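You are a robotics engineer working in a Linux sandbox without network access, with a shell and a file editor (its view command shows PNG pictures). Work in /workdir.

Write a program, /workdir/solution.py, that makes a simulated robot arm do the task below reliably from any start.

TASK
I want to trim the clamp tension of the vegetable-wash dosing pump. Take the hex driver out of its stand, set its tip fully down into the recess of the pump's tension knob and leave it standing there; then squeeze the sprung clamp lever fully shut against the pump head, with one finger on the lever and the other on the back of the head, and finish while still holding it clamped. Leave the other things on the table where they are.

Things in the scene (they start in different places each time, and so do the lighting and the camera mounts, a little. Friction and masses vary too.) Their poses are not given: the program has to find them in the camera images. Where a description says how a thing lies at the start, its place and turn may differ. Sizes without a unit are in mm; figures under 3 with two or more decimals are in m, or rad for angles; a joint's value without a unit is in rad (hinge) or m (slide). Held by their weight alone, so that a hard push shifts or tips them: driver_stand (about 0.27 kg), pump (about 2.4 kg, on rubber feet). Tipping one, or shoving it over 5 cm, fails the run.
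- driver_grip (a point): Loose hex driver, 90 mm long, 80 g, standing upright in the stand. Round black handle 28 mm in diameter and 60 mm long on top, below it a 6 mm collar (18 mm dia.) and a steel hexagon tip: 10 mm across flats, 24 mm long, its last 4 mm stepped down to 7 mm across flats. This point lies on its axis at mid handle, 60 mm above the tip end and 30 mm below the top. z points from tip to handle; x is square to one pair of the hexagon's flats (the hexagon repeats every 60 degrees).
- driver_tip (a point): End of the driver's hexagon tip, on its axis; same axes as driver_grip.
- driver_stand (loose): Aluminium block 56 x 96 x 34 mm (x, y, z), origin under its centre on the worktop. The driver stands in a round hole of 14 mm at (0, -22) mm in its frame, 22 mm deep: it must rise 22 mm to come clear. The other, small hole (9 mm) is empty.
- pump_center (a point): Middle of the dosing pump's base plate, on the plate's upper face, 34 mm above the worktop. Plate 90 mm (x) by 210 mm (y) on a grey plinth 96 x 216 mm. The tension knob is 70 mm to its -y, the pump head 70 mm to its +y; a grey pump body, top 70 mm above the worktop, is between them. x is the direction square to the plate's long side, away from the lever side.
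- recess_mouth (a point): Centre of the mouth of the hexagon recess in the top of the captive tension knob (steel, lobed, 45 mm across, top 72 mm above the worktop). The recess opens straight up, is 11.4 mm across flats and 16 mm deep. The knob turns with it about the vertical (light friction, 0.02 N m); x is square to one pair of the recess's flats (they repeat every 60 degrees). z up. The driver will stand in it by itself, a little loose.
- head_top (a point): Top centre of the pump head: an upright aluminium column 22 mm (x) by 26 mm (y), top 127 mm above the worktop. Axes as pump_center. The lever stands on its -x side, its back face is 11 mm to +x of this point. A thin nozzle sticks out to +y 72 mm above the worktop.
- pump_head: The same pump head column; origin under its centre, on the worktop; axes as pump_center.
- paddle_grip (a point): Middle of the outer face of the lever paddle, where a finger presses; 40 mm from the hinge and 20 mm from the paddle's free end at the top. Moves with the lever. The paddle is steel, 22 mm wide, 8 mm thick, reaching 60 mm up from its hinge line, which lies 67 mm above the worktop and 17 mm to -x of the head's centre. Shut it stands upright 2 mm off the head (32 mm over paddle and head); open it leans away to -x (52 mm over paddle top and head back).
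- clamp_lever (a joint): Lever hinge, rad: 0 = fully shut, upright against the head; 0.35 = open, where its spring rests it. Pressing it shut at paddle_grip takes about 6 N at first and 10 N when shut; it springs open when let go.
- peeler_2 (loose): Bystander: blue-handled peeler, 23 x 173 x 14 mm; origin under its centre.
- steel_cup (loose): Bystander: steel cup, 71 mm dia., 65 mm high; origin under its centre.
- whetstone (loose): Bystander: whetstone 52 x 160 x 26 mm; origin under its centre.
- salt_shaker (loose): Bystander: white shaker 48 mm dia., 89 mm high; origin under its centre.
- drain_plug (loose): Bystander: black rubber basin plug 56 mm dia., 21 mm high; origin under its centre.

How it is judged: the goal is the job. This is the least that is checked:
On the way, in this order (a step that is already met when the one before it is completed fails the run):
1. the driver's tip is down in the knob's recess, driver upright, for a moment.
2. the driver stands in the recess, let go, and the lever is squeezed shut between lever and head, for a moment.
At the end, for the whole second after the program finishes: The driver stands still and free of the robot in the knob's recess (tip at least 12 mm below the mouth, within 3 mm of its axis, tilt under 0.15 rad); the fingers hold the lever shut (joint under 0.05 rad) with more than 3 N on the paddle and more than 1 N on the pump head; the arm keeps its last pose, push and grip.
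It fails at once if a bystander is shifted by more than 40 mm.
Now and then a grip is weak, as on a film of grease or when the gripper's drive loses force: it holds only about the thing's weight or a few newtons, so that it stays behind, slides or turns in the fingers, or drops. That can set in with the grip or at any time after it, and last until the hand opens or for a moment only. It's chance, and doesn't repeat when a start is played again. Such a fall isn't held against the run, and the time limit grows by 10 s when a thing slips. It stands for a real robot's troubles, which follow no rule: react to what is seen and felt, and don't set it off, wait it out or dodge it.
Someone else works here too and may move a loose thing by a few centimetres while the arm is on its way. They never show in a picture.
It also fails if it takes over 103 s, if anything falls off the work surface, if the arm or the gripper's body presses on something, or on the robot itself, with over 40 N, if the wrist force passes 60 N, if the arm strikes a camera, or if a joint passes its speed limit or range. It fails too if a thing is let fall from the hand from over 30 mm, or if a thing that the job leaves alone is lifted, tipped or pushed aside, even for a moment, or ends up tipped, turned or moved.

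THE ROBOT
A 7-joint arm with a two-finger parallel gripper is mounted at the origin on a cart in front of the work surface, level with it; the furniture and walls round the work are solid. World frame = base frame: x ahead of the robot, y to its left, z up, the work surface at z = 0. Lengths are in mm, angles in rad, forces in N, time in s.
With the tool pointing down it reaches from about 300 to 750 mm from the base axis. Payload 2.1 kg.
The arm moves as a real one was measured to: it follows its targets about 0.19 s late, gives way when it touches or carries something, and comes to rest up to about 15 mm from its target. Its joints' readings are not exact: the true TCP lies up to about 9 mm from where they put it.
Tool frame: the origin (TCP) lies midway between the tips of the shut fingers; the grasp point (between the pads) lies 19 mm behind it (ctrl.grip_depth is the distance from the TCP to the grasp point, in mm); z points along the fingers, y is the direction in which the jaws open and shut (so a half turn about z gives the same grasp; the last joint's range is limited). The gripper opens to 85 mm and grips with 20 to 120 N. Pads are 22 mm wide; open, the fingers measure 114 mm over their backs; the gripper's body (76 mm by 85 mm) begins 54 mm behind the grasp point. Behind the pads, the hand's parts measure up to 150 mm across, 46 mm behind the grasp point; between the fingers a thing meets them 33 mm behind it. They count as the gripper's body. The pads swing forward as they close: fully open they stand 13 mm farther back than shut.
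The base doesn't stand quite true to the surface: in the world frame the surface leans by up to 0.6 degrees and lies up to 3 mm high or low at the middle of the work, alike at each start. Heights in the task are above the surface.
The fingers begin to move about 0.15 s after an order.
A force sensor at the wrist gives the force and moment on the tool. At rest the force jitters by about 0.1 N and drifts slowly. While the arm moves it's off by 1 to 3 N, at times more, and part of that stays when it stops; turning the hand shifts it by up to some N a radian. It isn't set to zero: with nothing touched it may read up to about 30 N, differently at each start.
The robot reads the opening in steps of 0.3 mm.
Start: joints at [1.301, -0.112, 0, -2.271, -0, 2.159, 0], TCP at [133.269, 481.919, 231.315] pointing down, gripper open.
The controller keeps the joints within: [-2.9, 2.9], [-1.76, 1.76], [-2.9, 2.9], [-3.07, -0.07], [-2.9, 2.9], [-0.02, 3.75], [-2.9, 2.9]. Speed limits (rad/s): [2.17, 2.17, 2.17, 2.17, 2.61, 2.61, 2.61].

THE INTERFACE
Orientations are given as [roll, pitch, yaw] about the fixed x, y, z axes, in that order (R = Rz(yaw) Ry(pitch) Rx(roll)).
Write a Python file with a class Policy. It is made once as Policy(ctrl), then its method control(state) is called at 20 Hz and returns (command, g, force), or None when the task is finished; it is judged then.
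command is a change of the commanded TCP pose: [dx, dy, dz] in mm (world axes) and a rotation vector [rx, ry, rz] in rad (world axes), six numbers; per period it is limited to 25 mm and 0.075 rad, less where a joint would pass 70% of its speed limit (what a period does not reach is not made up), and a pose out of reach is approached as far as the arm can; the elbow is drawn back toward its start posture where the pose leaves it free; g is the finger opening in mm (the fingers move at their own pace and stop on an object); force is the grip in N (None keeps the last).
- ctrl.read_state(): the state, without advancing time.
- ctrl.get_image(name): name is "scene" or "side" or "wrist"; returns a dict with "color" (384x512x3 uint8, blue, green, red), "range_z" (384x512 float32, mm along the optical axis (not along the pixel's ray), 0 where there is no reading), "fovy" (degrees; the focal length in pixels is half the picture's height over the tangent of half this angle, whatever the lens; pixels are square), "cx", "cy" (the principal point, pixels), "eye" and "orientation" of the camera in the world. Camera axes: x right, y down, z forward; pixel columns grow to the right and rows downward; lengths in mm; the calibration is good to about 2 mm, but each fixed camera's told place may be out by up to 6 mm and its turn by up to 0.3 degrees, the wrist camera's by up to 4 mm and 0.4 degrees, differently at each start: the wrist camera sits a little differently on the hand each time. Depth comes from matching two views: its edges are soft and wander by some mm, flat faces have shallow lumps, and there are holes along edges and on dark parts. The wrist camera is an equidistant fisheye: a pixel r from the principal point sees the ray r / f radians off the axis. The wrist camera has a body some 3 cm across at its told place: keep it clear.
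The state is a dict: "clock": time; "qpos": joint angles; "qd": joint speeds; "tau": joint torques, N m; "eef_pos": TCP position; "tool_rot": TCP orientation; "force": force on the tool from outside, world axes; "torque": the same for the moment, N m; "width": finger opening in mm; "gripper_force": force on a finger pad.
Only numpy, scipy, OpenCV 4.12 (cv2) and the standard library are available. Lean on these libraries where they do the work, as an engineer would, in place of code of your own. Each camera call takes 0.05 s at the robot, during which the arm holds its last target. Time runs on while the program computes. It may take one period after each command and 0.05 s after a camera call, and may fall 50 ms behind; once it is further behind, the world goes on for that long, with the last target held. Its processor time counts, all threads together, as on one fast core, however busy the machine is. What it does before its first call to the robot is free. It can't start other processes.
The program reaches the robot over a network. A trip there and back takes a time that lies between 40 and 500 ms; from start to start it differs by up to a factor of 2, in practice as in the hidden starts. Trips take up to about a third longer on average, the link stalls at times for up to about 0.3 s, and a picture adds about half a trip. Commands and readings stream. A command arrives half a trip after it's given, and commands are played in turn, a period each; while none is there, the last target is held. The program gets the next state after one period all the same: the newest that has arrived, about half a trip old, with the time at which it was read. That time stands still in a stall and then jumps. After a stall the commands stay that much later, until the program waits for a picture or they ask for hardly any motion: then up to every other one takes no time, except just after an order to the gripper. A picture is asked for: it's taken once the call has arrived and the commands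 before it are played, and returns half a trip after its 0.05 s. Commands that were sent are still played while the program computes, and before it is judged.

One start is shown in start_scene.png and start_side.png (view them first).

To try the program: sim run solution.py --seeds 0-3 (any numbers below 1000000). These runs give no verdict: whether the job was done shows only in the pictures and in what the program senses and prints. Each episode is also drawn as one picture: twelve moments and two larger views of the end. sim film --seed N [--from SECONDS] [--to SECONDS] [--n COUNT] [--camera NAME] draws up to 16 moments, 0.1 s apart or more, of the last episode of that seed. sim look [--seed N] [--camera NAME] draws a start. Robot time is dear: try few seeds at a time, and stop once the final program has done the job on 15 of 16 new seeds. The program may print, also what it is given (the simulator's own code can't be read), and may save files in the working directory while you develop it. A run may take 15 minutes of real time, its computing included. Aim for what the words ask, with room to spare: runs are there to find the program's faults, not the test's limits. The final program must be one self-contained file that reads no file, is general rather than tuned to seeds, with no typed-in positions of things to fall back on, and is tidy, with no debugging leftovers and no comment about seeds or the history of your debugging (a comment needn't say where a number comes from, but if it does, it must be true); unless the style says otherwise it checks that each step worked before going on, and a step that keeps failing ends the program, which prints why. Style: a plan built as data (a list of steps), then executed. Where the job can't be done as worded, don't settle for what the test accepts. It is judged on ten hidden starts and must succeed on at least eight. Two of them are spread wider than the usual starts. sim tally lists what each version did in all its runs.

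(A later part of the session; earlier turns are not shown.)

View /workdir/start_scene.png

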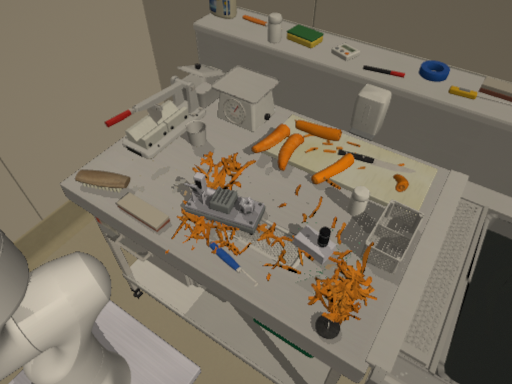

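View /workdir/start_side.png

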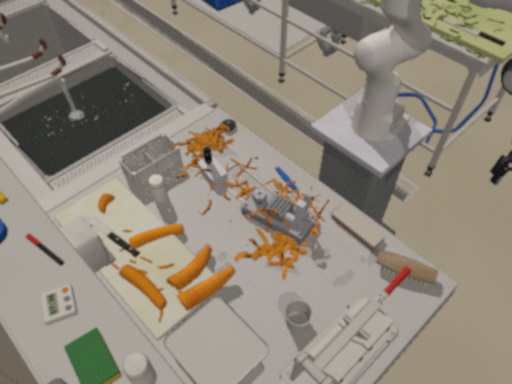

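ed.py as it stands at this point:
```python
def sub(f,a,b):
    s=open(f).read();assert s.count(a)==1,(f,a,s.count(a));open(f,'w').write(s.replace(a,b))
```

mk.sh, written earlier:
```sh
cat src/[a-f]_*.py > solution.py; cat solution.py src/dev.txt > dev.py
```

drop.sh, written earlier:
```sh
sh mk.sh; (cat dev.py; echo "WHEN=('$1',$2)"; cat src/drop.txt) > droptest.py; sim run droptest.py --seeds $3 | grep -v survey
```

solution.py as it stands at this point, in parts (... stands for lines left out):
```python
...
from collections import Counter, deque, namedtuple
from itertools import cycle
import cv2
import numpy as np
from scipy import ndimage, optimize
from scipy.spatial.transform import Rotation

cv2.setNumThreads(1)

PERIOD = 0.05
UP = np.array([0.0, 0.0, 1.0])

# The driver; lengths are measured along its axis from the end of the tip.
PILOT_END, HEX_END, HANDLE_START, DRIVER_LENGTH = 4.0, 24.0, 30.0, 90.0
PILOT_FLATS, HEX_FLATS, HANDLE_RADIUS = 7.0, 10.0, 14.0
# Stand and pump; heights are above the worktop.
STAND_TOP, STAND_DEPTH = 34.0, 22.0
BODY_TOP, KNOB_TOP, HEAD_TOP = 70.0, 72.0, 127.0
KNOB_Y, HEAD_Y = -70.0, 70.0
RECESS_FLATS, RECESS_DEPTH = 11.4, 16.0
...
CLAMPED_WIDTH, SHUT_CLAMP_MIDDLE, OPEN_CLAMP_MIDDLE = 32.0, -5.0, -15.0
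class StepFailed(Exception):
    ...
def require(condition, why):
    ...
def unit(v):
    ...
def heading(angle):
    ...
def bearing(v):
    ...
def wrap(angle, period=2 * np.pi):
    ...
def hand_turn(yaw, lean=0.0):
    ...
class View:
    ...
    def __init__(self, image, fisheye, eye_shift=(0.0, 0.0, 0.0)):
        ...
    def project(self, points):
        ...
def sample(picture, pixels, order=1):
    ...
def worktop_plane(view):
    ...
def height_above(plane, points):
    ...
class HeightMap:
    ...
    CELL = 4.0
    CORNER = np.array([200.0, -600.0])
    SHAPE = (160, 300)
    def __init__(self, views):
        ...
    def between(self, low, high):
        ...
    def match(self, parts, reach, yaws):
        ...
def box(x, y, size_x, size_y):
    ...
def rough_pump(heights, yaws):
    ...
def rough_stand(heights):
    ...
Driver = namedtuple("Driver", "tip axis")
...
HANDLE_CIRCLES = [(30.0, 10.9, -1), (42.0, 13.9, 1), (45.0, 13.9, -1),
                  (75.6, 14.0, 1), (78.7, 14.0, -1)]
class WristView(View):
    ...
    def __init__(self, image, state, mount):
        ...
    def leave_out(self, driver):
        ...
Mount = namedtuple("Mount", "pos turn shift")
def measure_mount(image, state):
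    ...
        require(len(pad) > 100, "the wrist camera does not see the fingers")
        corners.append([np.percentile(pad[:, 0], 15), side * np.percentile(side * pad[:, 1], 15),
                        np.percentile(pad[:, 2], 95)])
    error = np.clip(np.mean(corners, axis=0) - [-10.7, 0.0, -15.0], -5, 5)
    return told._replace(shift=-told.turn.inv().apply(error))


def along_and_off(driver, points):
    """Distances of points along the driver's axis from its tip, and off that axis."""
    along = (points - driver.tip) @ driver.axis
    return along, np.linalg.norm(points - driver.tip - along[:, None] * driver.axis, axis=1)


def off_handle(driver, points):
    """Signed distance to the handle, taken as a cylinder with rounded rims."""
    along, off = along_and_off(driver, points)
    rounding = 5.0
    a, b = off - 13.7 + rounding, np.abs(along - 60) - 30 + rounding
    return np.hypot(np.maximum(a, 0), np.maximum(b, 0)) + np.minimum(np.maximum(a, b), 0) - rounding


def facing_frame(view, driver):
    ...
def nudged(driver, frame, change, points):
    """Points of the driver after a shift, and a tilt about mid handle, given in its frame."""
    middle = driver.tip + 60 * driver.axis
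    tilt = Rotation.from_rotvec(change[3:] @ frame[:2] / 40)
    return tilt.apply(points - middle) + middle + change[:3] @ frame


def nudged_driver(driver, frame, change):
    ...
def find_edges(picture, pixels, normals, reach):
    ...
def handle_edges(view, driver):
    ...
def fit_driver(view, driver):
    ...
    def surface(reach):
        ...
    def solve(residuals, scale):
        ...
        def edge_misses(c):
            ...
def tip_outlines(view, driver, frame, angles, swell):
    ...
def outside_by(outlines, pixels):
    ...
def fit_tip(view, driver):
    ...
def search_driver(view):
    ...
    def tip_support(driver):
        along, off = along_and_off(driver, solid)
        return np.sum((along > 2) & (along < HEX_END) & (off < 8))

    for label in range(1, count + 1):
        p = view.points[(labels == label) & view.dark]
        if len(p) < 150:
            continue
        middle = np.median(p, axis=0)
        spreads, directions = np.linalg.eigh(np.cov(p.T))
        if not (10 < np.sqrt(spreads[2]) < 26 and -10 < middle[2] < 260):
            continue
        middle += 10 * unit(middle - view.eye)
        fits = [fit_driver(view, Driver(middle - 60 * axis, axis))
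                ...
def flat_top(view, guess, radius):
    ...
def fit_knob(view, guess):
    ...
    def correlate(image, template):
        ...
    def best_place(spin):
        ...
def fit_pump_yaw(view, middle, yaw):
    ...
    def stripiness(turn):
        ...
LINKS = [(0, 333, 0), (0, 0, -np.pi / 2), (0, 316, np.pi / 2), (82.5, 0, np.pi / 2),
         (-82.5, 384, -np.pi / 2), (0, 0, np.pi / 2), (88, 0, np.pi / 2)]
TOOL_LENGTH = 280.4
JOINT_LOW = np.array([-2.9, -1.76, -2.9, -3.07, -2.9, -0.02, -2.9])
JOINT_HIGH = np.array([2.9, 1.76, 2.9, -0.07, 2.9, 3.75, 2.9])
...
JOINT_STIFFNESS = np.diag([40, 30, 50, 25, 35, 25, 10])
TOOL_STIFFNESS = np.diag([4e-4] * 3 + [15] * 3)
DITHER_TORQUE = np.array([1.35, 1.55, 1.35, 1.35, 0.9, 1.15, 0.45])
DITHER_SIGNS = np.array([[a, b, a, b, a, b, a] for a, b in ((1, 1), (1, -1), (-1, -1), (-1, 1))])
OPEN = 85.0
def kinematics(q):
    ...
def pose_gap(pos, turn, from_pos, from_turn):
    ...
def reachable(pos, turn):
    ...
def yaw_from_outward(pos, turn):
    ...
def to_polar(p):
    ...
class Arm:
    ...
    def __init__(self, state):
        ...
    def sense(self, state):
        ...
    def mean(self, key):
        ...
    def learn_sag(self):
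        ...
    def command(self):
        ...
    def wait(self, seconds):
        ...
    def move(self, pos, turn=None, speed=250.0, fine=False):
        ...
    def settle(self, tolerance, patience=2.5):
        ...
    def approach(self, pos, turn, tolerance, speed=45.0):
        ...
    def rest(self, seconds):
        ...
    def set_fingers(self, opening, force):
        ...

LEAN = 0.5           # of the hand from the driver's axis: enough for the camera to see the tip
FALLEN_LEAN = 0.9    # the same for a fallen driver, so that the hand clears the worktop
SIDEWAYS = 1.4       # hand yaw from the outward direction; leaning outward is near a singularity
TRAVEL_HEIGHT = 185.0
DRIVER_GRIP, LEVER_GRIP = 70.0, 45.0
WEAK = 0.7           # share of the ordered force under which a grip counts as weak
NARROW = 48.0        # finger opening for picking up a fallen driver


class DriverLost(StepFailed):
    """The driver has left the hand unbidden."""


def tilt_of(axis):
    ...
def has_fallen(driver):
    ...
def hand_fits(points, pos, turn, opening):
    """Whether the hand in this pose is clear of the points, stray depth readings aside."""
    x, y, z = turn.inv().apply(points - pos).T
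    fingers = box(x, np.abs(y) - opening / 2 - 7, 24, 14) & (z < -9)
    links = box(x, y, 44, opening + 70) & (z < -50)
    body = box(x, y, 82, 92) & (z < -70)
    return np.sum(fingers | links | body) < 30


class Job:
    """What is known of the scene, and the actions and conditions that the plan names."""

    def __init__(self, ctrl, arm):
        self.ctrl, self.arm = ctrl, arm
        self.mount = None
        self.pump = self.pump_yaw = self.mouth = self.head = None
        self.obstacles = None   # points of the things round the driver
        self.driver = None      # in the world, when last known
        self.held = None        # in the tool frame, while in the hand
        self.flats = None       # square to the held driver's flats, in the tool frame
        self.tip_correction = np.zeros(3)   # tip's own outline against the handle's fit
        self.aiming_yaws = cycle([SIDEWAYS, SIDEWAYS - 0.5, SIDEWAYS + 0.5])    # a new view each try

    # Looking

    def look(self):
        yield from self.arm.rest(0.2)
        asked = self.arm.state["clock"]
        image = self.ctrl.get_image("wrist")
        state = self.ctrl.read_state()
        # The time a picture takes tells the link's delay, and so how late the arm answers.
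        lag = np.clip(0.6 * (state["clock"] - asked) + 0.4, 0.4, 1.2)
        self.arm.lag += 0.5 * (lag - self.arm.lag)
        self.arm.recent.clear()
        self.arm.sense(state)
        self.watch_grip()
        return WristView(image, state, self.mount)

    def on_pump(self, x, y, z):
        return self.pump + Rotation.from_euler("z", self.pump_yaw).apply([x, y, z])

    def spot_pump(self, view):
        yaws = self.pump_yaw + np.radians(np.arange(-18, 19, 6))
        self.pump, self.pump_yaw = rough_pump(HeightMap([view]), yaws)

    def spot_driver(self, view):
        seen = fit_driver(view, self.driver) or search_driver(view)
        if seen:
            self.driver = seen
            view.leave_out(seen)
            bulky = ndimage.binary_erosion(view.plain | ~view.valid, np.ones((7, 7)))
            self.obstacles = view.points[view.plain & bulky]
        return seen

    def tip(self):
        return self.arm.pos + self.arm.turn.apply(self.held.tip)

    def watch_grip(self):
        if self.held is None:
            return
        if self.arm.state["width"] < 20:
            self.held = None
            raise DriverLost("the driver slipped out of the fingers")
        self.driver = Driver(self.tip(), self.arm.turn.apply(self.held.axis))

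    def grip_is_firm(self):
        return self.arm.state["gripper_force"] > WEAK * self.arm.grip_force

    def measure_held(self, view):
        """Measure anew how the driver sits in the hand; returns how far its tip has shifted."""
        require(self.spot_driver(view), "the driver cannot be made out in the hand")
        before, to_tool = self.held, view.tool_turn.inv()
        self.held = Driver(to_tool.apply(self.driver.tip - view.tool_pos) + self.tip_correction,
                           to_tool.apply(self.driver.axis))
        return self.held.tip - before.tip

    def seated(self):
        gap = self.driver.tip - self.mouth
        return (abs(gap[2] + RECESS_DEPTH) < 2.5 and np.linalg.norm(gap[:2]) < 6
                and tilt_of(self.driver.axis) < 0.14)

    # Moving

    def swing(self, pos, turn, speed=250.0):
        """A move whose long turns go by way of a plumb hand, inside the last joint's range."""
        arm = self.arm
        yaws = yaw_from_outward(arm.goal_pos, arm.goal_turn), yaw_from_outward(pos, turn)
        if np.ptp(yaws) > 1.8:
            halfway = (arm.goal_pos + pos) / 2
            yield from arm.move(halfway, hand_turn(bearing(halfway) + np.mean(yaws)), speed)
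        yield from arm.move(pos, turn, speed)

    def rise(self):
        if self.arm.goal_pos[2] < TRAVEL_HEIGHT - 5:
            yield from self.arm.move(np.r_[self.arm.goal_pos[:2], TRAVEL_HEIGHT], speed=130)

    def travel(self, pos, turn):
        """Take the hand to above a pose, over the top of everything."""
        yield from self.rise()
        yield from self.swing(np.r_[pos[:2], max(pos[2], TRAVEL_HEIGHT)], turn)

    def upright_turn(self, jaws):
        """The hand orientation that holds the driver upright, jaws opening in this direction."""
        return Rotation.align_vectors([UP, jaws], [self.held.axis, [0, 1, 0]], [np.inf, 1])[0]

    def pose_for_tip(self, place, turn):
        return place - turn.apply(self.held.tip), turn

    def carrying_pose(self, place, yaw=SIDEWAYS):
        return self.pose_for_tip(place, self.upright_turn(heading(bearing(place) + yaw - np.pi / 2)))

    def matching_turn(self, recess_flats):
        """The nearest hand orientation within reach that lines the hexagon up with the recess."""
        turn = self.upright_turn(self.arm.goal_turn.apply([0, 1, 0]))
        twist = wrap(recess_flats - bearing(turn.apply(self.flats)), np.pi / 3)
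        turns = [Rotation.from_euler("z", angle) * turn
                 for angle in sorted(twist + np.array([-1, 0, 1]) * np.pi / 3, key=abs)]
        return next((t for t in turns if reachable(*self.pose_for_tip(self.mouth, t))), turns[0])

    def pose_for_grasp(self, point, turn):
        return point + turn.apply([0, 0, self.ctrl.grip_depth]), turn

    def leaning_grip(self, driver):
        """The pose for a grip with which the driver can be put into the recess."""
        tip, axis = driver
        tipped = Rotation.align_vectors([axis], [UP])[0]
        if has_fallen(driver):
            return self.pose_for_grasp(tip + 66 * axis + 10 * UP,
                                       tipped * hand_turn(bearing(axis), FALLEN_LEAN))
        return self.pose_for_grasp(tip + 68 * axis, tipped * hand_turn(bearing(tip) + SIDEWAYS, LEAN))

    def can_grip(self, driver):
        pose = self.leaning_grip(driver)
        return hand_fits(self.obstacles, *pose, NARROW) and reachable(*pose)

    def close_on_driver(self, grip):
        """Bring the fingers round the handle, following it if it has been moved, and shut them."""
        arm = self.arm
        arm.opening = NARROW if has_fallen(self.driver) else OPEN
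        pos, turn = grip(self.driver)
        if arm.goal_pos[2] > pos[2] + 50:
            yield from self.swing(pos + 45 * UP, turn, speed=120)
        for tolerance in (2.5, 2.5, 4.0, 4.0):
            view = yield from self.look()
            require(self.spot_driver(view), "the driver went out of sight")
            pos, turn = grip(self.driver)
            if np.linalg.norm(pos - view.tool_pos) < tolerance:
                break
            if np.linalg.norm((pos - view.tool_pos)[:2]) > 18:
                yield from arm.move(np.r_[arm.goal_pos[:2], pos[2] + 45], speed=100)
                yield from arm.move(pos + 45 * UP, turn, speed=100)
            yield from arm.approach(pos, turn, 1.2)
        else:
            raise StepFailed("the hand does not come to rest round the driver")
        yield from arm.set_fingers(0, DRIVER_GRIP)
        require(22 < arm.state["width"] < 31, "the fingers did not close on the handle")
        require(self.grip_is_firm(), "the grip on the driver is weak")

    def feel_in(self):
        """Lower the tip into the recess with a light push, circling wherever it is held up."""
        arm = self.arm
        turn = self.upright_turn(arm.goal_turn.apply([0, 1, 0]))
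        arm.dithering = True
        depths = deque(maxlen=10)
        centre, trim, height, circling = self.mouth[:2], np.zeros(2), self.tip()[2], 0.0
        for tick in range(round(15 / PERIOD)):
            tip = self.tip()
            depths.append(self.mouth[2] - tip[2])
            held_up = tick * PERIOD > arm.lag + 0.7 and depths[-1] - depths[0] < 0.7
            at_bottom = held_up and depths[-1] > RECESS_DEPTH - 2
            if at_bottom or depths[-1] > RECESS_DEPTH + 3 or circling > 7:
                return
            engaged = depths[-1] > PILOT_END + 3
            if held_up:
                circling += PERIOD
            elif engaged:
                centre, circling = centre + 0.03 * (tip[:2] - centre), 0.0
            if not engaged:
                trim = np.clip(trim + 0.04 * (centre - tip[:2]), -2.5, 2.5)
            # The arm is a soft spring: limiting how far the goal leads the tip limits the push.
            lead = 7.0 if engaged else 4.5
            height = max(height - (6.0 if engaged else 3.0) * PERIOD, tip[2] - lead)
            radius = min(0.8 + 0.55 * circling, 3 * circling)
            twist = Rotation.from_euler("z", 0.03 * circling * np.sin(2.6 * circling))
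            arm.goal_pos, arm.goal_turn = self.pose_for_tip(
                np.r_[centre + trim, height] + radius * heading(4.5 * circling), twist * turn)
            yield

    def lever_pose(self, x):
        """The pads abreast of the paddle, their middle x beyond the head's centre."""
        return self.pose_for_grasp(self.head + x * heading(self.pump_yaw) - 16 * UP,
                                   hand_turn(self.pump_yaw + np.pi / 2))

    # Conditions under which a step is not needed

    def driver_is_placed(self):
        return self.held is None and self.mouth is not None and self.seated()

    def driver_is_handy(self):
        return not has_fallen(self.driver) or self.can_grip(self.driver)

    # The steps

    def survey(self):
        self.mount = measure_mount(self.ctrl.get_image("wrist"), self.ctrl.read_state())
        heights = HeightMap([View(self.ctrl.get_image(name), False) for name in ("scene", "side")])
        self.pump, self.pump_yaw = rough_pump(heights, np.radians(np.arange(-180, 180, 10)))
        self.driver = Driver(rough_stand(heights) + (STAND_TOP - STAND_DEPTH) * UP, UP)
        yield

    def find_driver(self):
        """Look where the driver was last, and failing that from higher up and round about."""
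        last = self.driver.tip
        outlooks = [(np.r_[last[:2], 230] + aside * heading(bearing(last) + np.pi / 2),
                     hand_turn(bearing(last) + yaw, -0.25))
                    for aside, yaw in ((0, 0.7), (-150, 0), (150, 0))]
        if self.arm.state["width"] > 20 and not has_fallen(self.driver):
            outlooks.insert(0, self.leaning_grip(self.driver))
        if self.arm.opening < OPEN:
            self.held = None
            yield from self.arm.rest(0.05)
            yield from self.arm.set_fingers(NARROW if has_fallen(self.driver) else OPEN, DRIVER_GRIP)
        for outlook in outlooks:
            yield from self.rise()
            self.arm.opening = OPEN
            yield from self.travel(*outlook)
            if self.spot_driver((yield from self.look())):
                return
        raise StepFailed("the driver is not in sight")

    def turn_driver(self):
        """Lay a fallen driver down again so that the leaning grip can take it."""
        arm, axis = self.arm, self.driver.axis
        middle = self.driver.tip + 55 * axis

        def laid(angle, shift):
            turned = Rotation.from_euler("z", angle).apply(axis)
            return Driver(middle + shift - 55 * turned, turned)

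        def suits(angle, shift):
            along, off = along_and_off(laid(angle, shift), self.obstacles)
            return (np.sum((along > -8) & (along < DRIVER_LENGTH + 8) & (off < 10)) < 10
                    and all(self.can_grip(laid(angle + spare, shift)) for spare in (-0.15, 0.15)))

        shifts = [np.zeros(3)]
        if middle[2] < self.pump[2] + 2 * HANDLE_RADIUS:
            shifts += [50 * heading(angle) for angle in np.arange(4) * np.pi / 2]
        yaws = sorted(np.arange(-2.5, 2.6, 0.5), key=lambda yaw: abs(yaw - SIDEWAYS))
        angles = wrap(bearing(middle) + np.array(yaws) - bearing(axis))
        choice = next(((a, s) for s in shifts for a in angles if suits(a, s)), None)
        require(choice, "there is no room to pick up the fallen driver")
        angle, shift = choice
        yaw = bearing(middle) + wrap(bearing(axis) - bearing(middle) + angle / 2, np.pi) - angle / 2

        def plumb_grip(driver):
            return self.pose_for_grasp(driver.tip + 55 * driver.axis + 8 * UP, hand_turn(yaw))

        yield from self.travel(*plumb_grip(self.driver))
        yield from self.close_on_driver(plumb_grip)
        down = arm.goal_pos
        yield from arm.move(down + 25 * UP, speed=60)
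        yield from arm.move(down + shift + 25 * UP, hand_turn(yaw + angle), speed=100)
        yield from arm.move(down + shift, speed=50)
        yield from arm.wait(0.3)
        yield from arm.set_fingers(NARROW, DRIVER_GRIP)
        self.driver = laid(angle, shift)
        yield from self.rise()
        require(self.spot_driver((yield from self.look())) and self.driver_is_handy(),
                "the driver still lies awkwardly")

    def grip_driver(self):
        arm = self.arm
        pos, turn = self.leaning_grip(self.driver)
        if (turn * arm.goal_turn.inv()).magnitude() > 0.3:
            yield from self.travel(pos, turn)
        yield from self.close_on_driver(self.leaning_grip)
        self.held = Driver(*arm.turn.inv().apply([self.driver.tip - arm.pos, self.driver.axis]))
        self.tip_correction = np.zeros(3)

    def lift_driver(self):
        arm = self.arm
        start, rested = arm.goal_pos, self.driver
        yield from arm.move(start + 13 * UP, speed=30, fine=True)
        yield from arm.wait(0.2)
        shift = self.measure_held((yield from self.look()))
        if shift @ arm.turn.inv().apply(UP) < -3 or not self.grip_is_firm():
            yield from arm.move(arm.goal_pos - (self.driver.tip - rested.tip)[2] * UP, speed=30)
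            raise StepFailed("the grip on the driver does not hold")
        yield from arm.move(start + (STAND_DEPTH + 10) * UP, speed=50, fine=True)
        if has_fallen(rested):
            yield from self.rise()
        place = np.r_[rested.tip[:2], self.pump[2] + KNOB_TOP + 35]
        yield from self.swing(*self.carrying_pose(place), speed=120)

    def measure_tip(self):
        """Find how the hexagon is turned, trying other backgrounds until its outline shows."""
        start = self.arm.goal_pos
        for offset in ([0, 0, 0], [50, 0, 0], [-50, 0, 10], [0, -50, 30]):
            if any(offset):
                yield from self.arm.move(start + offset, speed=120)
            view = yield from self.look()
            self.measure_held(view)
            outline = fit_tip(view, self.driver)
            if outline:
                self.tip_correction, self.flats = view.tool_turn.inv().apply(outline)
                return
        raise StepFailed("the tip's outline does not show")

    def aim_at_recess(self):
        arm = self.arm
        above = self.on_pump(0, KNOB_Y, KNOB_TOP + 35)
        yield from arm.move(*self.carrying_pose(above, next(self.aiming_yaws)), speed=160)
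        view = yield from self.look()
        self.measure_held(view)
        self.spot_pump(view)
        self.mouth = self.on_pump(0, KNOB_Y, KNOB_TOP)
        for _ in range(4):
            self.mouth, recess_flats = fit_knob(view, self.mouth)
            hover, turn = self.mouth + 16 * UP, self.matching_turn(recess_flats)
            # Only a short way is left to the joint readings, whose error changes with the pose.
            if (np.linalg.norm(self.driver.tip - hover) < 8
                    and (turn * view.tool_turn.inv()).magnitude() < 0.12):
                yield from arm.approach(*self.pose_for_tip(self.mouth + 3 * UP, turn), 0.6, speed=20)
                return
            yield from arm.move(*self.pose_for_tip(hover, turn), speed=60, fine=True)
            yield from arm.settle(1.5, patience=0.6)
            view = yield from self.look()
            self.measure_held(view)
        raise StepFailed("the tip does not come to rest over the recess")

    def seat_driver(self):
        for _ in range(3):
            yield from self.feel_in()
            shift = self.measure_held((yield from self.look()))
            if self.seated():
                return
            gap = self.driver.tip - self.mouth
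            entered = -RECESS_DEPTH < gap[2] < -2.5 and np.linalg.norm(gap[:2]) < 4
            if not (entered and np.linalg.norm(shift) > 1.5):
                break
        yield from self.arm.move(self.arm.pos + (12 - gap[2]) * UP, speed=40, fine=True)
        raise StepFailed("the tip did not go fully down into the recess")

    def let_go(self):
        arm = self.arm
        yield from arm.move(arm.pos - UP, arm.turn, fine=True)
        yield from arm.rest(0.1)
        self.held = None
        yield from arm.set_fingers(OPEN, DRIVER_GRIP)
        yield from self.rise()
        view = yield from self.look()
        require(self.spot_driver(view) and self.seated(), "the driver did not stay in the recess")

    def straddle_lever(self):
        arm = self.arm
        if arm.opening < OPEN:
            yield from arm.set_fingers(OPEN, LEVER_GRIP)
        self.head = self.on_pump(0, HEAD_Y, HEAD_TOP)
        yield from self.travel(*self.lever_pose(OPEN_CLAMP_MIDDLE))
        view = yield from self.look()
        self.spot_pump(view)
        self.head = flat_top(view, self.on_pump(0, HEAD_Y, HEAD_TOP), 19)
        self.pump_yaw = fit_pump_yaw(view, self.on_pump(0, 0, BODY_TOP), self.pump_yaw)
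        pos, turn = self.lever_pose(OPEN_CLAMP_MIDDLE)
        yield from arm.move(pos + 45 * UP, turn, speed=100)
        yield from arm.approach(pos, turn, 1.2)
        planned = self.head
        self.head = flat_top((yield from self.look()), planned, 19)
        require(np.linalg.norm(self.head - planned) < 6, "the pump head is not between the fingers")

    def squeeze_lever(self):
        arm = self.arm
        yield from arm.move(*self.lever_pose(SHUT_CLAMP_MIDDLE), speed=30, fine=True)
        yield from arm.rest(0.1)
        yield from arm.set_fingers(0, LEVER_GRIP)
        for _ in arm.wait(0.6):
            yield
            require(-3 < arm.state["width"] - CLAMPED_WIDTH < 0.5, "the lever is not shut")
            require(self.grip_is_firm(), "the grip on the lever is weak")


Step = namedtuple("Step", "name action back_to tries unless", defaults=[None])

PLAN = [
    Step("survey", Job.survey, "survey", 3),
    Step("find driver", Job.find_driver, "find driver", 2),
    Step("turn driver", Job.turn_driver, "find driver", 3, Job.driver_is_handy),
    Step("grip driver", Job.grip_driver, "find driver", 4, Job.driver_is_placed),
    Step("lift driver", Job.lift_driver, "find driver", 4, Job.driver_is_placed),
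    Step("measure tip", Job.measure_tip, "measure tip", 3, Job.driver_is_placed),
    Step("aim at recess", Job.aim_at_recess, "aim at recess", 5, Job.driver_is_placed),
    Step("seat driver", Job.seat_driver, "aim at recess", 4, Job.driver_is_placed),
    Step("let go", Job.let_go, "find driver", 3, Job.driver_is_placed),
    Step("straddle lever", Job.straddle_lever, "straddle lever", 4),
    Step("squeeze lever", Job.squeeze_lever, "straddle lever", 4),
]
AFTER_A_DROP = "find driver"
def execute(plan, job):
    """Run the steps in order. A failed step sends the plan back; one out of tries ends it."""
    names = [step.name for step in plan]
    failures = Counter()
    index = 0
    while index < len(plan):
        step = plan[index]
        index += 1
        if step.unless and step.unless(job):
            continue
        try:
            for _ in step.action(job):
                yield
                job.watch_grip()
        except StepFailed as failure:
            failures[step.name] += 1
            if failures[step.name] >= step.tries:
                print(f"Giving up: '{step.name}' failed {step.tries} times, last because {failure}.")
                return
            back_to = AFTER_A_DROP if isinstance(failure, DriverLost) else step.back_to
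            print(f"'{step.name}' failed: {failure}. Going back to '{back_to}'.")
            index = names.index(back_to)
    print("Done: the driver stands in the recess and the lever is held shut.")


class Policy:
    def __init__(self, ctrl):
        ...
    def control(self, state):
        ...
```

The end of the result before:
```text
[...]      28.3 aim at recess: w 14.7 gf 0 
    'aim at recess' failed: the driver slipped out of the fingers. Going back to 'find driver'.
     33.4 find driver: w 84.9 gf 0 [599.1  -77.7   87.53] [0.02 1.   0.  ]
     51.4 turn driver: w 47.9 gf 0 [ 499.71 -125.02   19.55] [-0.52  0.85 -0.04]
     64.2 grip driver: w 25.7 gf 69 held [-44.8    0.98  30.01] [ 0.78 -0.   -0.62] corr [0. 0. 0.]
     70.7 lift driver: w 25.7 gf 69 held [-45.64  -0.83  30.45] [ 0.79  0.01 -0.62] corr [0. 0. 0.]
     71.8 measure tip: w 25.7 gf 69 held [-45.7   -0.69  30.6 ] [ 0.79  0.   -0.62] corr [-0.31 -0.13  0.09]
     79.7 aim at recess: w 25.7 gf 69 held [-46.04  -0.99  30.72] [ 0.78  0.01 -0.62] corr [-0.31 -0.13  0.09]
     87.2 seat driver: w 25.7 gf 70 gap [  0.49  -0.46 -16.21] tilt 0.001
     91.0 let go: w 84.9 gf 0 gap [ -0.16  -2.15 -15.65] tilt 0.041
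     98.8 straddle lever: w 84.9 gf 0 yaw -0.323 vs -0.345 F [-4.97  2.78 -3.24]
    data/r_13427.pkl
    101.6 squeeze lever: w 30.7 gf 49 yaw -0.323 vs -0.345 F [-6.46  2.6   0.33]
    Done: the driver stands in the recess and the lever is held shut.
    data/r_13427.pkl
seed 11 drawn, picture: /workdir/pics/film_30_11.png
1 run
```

```bash
cd /workdir; python3 - <<'E'
from ed import sub
f='src/f_job.py'
s=open(f).read()
a=s.index('    def find_driver');b=s.index('    def lift_driver')
s=s[:a]+'''    def find_driver(self):
        """Look where the driver was last, and failing that from higher up and round about."""
        arm, last = self.arm, self.driver.tip
        dropped = arm.state["width"] < EMPTY_WIDTH
        if arm.opening < NARROW and not dropped:
            self.held = None
            yield from arm.rest(0.05)
            yield from arm.set_fingers(NARROW, DRIVER_GRIP)
            if self.spot_driver((yield from self.look())):
                return
        outlooks = [(np.r_[last[:2], 230] + aside * heading(bearing(last) + np.pi / 2),
                     hand_turn(bearing(last) + yaw, -0.25))
                    for aside, yaw in ((0, 0.7), (-150, 0), (150, 0))]
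        if not (dropped or has_fallen(self.driver)):
            outlooks.insert(0, self.leaning_grip(self.driver))
        yield from self.rise()
        arm.opening = OPEN
        for outlook in outlooks:
            yield from self.travel(*outlook)
            if self.spot_driver((yield from self.look())):
                return
        raise StepFailed("the driver is not in sight")

    def turn_driver(self):
        """Lay a fallen driver on the worktop so that the leaning grip can take it."""
        arm, laid = self.arm, self.better_lie()
        angle = wrap(bearing(laid.axis) - bearing(self.driver.axis))
        outward = bearing(self.driver.tip)
        yaw = outward + wrap(bearing(self.driver.axis) - outward + angle / 2, np.pi) - angle / 2

        def plumb_grip(driver, yaw=yaw):
            return self.pose_for_grasp(mid_handle(driver) + 8 * UP, hand_turn(yaw))

        yield from self.travel(*plumb_grip(self.driver))
        yield from self.close_on_driver(plumb_grip)
        pos, turn = plumb_grip(laid, yaw + angle)
        height = arm.goal_pos[2] + 25 if np.linalg.norm(pos - arm.goal_pos) < 20 else TRAVEL_HEIGHT
        yield from arm.move(np.r_[arm.goal_pos[:2], height], speed=130)
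        yield from arm.move(np.r_[pos[:2], height], turn)
        yield from arm.move(pos, speed=100)
        yield from arm.wait(0.3)
        yield from arm.set_fingers(NARROW, DRIVER_GRIP)
        self.driver = laid
        yield from self.rise()
        require(self.spot_driver((yield from self.look())) and self.driver_is_handy(),
                "the driver still lies awkwardly")

    def grip_driver(self):
        arm = self.arm
        pos, turn = self.leaning_grip(self.driver)
        gap = pose_gap(pos, turn, arm.goal_pos, arm.goal_turn)
        if np.linalg.norm(gap[:2]) > 40 or np.linalg.norm(gap[3:]) > 0.3:
            yield from self.travel(pos, turn)
        yield from self.close_on_driver(self.leaning_grip)
        self.held = Driver(*arm.turn.inv().apply([self.driver.tip - arm.pos, self.driver.axis]))
        self.tip_correction = np.zeros(3)

'''+s[b:]
open(f,'w').write(s)
sub(f,'''    def close_on_driver(self, grip):''','''    def better_lie(self):
        """A pose on free worktop near the fallen driver in which it could be gripped."""
        here, things = mid_handle(self.driver), self.obstacles
        around = things[(np.linalg.norm((things - here)[:, :2], axis=1) < 160) & (things[:, 2] > -20)]
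        require(len(around) > 200, "the worktop round the fallen driver is not in sight")
        here[2] = np.percentile(around[:, 2], 25) + HANDLE_RADIUS
        shifts = [reach * heading(k * np.pi / 3) for reach in (55, 110) for k in range(6)]
        for place in here + np.vstack([np.zeros(3), shifts]):
            under = around[np.linalg.norm((around - place)[:, :2], axis=1) < 60]
            if len(under) < 500 or np.sum(under[:, 2] > place[2]) > 30:
                continue
            for yaw in sorted(np.arange(-2.5, 2.6, 0.5), key=lambda yaw: abs(yaw - SIDEWAYS)):
                axes = [heading(bearing(place) + yaw + spare) for spare in (0, -0.15, 0.15)]
                lies = [Driver(place - MID_HANDLE * axis, axis) for axis in axes]
                if all(map(self.can_grip, lies)):
                    return lies[0]
        raise StepFailed("there is no room to pick up the fallen driver")

    def close_on_driver(self, grip):''')
sub(f,'''        arm.opening = NARROW if has_fallen(self.driver) else OPEN
        pos, turn = grip(self.driver)
''','''        pos, turn = grip(self.driver)
        roomy = not has_fallen(self.driver) and hand_fits(self.obstacles, pos, turn, OPEN + 10)
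        arm.opening = OPEN if roomy else NARROW
''')
sub(f,'["width"] < 20:','["width"] < EMPTY_WIDTH:')
sub(f,'NARROW = 48.0        # finger opening for picking up a fallen driver\n','NARROW = 48.0        # finger opening round the driver where room is short\nEMPTY_WIDTH = 20.0   # fingers closer than this have lost the handle\n')
sub(f,'([0, 0, 0], [50, 0, 0], [-50, 0, 10], [0, -50, 30])','([0, 0, 0], [65, 0, 0], [-65, 0, 10], [0, -60, 30])')
sub(f,'Job.seat_driver, "aim at recess"','Job.seat_driver, "measure tip"')
sub(f,'(12 - gap[2]) * UP, speed=40','(35 - gap[2]) * UP, speed=40')
sub(f,'returns how far its tip has shifted','returns the shift of its tip')
sub('src/a_head.py','HANDLE_START, DRIVER_LENGTH = 4.0, 24.0, 30.0,','MID_HANDLE, DRIVER_LENGTH = 4.0, 24.0, 60.0,')
f='src/c_driver.py'
sub(f,'middle = driver.tip + 60 * driver.axis','middle = mid_handle(driver)')
sub(f,'np.abs(along - 60) - 30','np.abs(along - MID_HANDLE) - 30')
sub(f,'middle - 60 * axis','middle - MID_HANDLE * axis')
sub(f,'def along_and_off(','''def mid_handle(driver):
    return driver.tip + MID_HANDLE * driver.axis


def along_and_off(''')
f='src/f_job.py'
sub(f,'''"the driver did not stay in the recess")
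''','''"the driver did not stay in the recess")
        print(f"The driver stands {self.mouth[2] - self.driver.tip[2]:.1f} mm deep in the recess, "
              f"{tilt_of(self.driver.axis):.2f} rad from upright.")
''')
sub(f,'''"the grip on the lever is weak")
''','''"the grip on the lever is weak")
        print(f"The lever is held shut: fingers {arm.state['width']:.1f} mm apart, "
              f"pressing with {arm.state['gripper_force']:.0f} N.")
''')
sub(f,'"Done: the driver stands in the recess and the lever is held shut."','"Done."')
E
sh mk.sh; awk 'length>103' solution.py; wc -l solution.py; sed -n '/- the job/,$p' solution.py | head -150; sh drop.sh "aim at recess" 75 11
```

```text
1149 solution.py
# ---------------------------------------------------------------- the job

LEAN = 0.5           # of the hand from the driver's axis: enough for the camera to see the tip
FALLEN_LEAN = 0.9    # the same for a fallen driver, so that the hand clears the worktop
SIDEWAYS = 1.4       # hand yaw from the outward direction; leaning outward is near a singularity
TRAVEL_HEIGHT = 185.0
DRIVER_GRIP, LEVER_GRIP = 70.0, 45.0
WEAK = 0.7           # share of the ordered force under which a grip counts as weak
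NARROW = 48.0        # finger opening round the driver where room is short
EMPTY_WIDTH = 20.0   # fingers closer than this have lost the handle


class DriverLost(StepFailed):
    """The driver has left the hand unbidden."""


def tilt_of(axis):
    return np.arccos(np.clip(axis[2], -1, 1))


def has_fallen(driver):
    return tilt_of(driver.axis) > 0.45


def hand_fits(points, pos, turn, opening):
    """Whether the hand in this pose is clear of the points, stray depth readings aside."""
    x, y, z = turn.inv().apply(points - pos).T
    fingers = box(x, np.abs(y) - opening / 2 - 7, 24, 14) & (z < -9)
    links = box(x, y, 44, opening + 70) & (z < -50)
    body = box(x, y, 82, 92) & (z < -70)
    return np.sum(fingers | links | body) < 30


class Job:
    """What is known of the scene, and the actions and conditions that the plan names."""

    def __init__(self, ctrl, arm):
        self.ctrl, self.arm = ctrl, arm
        self.mount = None
        self.pump = self.pump_yaw = self.mouth = self.head = None
        self.obstacles = None   # points of the things round the driver
        self.driver = None      # in the world, when last known
        self.held = None        # in the tool frame, while in the hand
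        self.flats = None       # square to the held driver's flats, in the tool frame
        self.tip_correction = np.zeros(3)   # tip's own outline against the handle's fit
        self.aiming_yaws = cycle([SIDEWAYS, SIDEWAYS - 0.5, SIDEWAYS + 0.5])    # a new view each try

    # Looking

    def look(self):
        yield from self.arm.rest(0.2)
        asked = self.arm.state["clock"]
        image = self.ctrl.get_image("wrist")
        state = self.ctrl.read_state()
        # The time a picture takes tells the link's delay, and so how late the arm answers.
        lag = np.clip(0.6 * (state["clock"] - asked) + 0.4, 0.4, 1.2)
        self.arm.lag += 0.5 * (lag - self.arm.lag)
        self.arm.recent.clear()
        self.arm.sense(state)
        self.watch_grip()
        return WristView(image, state, self.mount)

    def on_pump(self, x, y, z):
        return self.pump + Rotation.from_euler("z", self.pump_yaw).apply([x, y, z])

    def spot_pump(self, view):
        yaws = self.pump_yaw + np.radians(np.arange(-18, 19, 6))
        self.pump, self.pump_yaw = rough_pump(HeightMap([view]), yaws)

    def spot_driver(self, view):
        seen = fit_driver(view, self.driver) or search_driver(view)
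        if seen:
            self.driver = seen
            view.leave_out(seen)
            bulky = ndimage.binary_erosion(view.plain | ~view.valid, np.ones((7, 7)))
            self.obstacles = view.points[view.plain & bulky]
        return seen

    def tip(self):
        return self.arm.pos + self.arm.turn.apply(self.held.tip)

    def watch_grip(self):
        if self.held is None:
            return
        if self.arm.state["width"] < EMPTY_WIDTH:
            self.held = None
            raise DriverLost("the driver slipped out of the fingers")
        self.driver = Driver(self.tip(), self.arm.turn.apply(self.held.axis))

    def grip_is_firm(self):
        return self.arm.state["gripper_force"] > WEAK * self.arm.grip_force

    def measure_held(self, view):
        """Measure anew how the driver sits in the hand; returns the shift of its tip."""
        require(self.spot_driver(view), "the driver cannot be made out in the hand")
        before, to_tool = self.held, view.tool_turn.inv()
        self.held = Driver(to_tool.apply(self.driver.tip - view.tool_pos) + self.tip_correction,
                           to_tool.apply(self.driver.axis))
        return self.held.tip - before.tip

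    def seated(self):
        gap = self.driver.tip - self.mouth
        return (abs(gap[2] + RECESS_DEPTH) < 2.5 and np.linalg.norm(gap[:2]) < 6
                and tilt_of(self.driver.axis) < 0.14)

    # Moving

    def swing(self, pos, turn, speed=250.0):
        """A move whose long turns go by way of a plumb hand, inside the last joint's range."""
        arm = self.arm
        yaws = yaw_from_outward(arm.goal_pos, arm.goal_turn), yaw_from_outward(pos, turn)
        if np.ptp(yaws) > 1.8:
            halfway = (arm.goal_pos + pos) / 2
            yield from arm.move(halfway, hand_turn(bearing(halfway) + np.mean(yaws)), speed)
        yield from arm.move(pos, turn, speed)

    def rise(self):
        if self.arm.goal_pos[2] < TRAVEL_HEIGHT - 5:
            yield from self.arm.move(np.r_[self.arm.goal_pos[:2], TRAVEL_HEIGHT], speed=130)

    def travel(self, pos, turn):
        """Take the hand to above a pose, over the top of everything."""
        yield from self.rise()
        yield from self.swing(np.r_[pos[:2], max(pos[2], TRAVEL_HEIGHT)], turn)

    def upright_turn(self, jaws):
        """The hand orientation that holds the driver upright, jaws opening in this direction."""
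        return Rotation.align_vectors([UP, jaws], [self.held.axis, [0, 1, 0]], [np.inf, 1])[0]

    def pose_for_tip(self, place, turn):
        return place - turn.apply(self.held.tip), turn

    def carrying_pose(self, place, yaw=SIDEWAYS):
        return self.pose_for_tip(place, self.upright_turn(heading(bearing(place) + yaw - np.pi / 2)))

    def matching_turn(self, recess_flats):
        """The nearest hand orientation within reach that lines the hexagon up with the recess."""
        turn = self.upright_turn(self.arm.goal_turn.apply([0, 1, 0]))
        twist = wrap(recess_flats - bearing(turn.apply(self.flats)), np.pi / 3)
        turns = [Rotation.from_euler("z", angle) * turn
                 for angle in sorted(twist + np.array([-1, 0, 1]) * np.pi / 3, key=abs)]
        return next((t for t in turns if reachable(*self.pose_for_tip(self.mouth, t))), turns[0])

    def pose_for_grasp(self, point, turn):
        return point + turn.apply([0, 0, self.ctrl.grip_depth]), turn

    def leaning_grip(self, driver):
        """The pose for a grip with which the driver can be put into the recess."""
        tip, axis = driver
        tipped = Rotation.align_vectors([axis], [UP])[0]
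seed 11: ran (67.19 s, 2.46 s of it while the program computed)
  peaks (forces smoothed over 0.04 s; joint_speed as a share of its limit): {'wrist_N': 17.06, 'joint_speed': 0.51}
  printed:
      7.6 find driver: w 84.9 gf 0 [ 518.38 -237.34   18.12] [0.   0.03 1.  ]
     16.2 grip driver: w 26.5 gf 69 held [-34.29  -0.55  41.86] [ 0.48  0.   -0.88] corr [0. 0. 0.]
     19.9 lift driver: w 26.5 gf 69 held [-34.13  -0.46  41.97] [ 0.48  0.   -0.88] corr [0. 0. 0.]
     20.9 measure tip: w 26.5 gf 69 held [-34.05  -0.44  42.01] [ 0.48  0.   -0.88] corr [ 0.16 -0.12 -0.05]
     28.1 aim at recess: w 14.7 gf 0 
    'aim at recess' failed: the driver slipped out of the fingers. Going back to 'find driver'.
     31.7 find driver: w 84.9 gf 0 [ 592.44 -278.77   21.48] [0.12 0.99 0.01]
     39.6 turn driver: w 47.9 gf 8 [ 592.45 -278.54   22.21] [ 0.1   0.99 -0.02]
    'turn driver' failed: the hand touched something on its way in. Going back to 'find driver'.
     44.9 find driver: w 84.9 gf 0 [ 590.11 -279.98   20.11] [0.09 1.   0.01]
     52.4 turn driver: w 47.9 gf 10 [ 592.32 -278.52   22.05] [ 0.1   0.99 -0.02]
    'turn driver' failed: the hand touched something on its way in. Going back to 'find driver'.
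     57.7 find driver: w 84.9 gf 0 [ 585.27 -279.82   19.63] [0.21 0.98 0.01]
     65.4 turn driver: w 47.9 gf 7 [ 587.58 -278.59   22.07] [ 0.21  0.98 -0.02]
    Giving up: 'turn driver' failed 3 times, last because the hand touched something on its way in.
    data/r_13427.pkl
seed 11 drawn, picture: /workdir/pics/film_31_11.png
1 run
```

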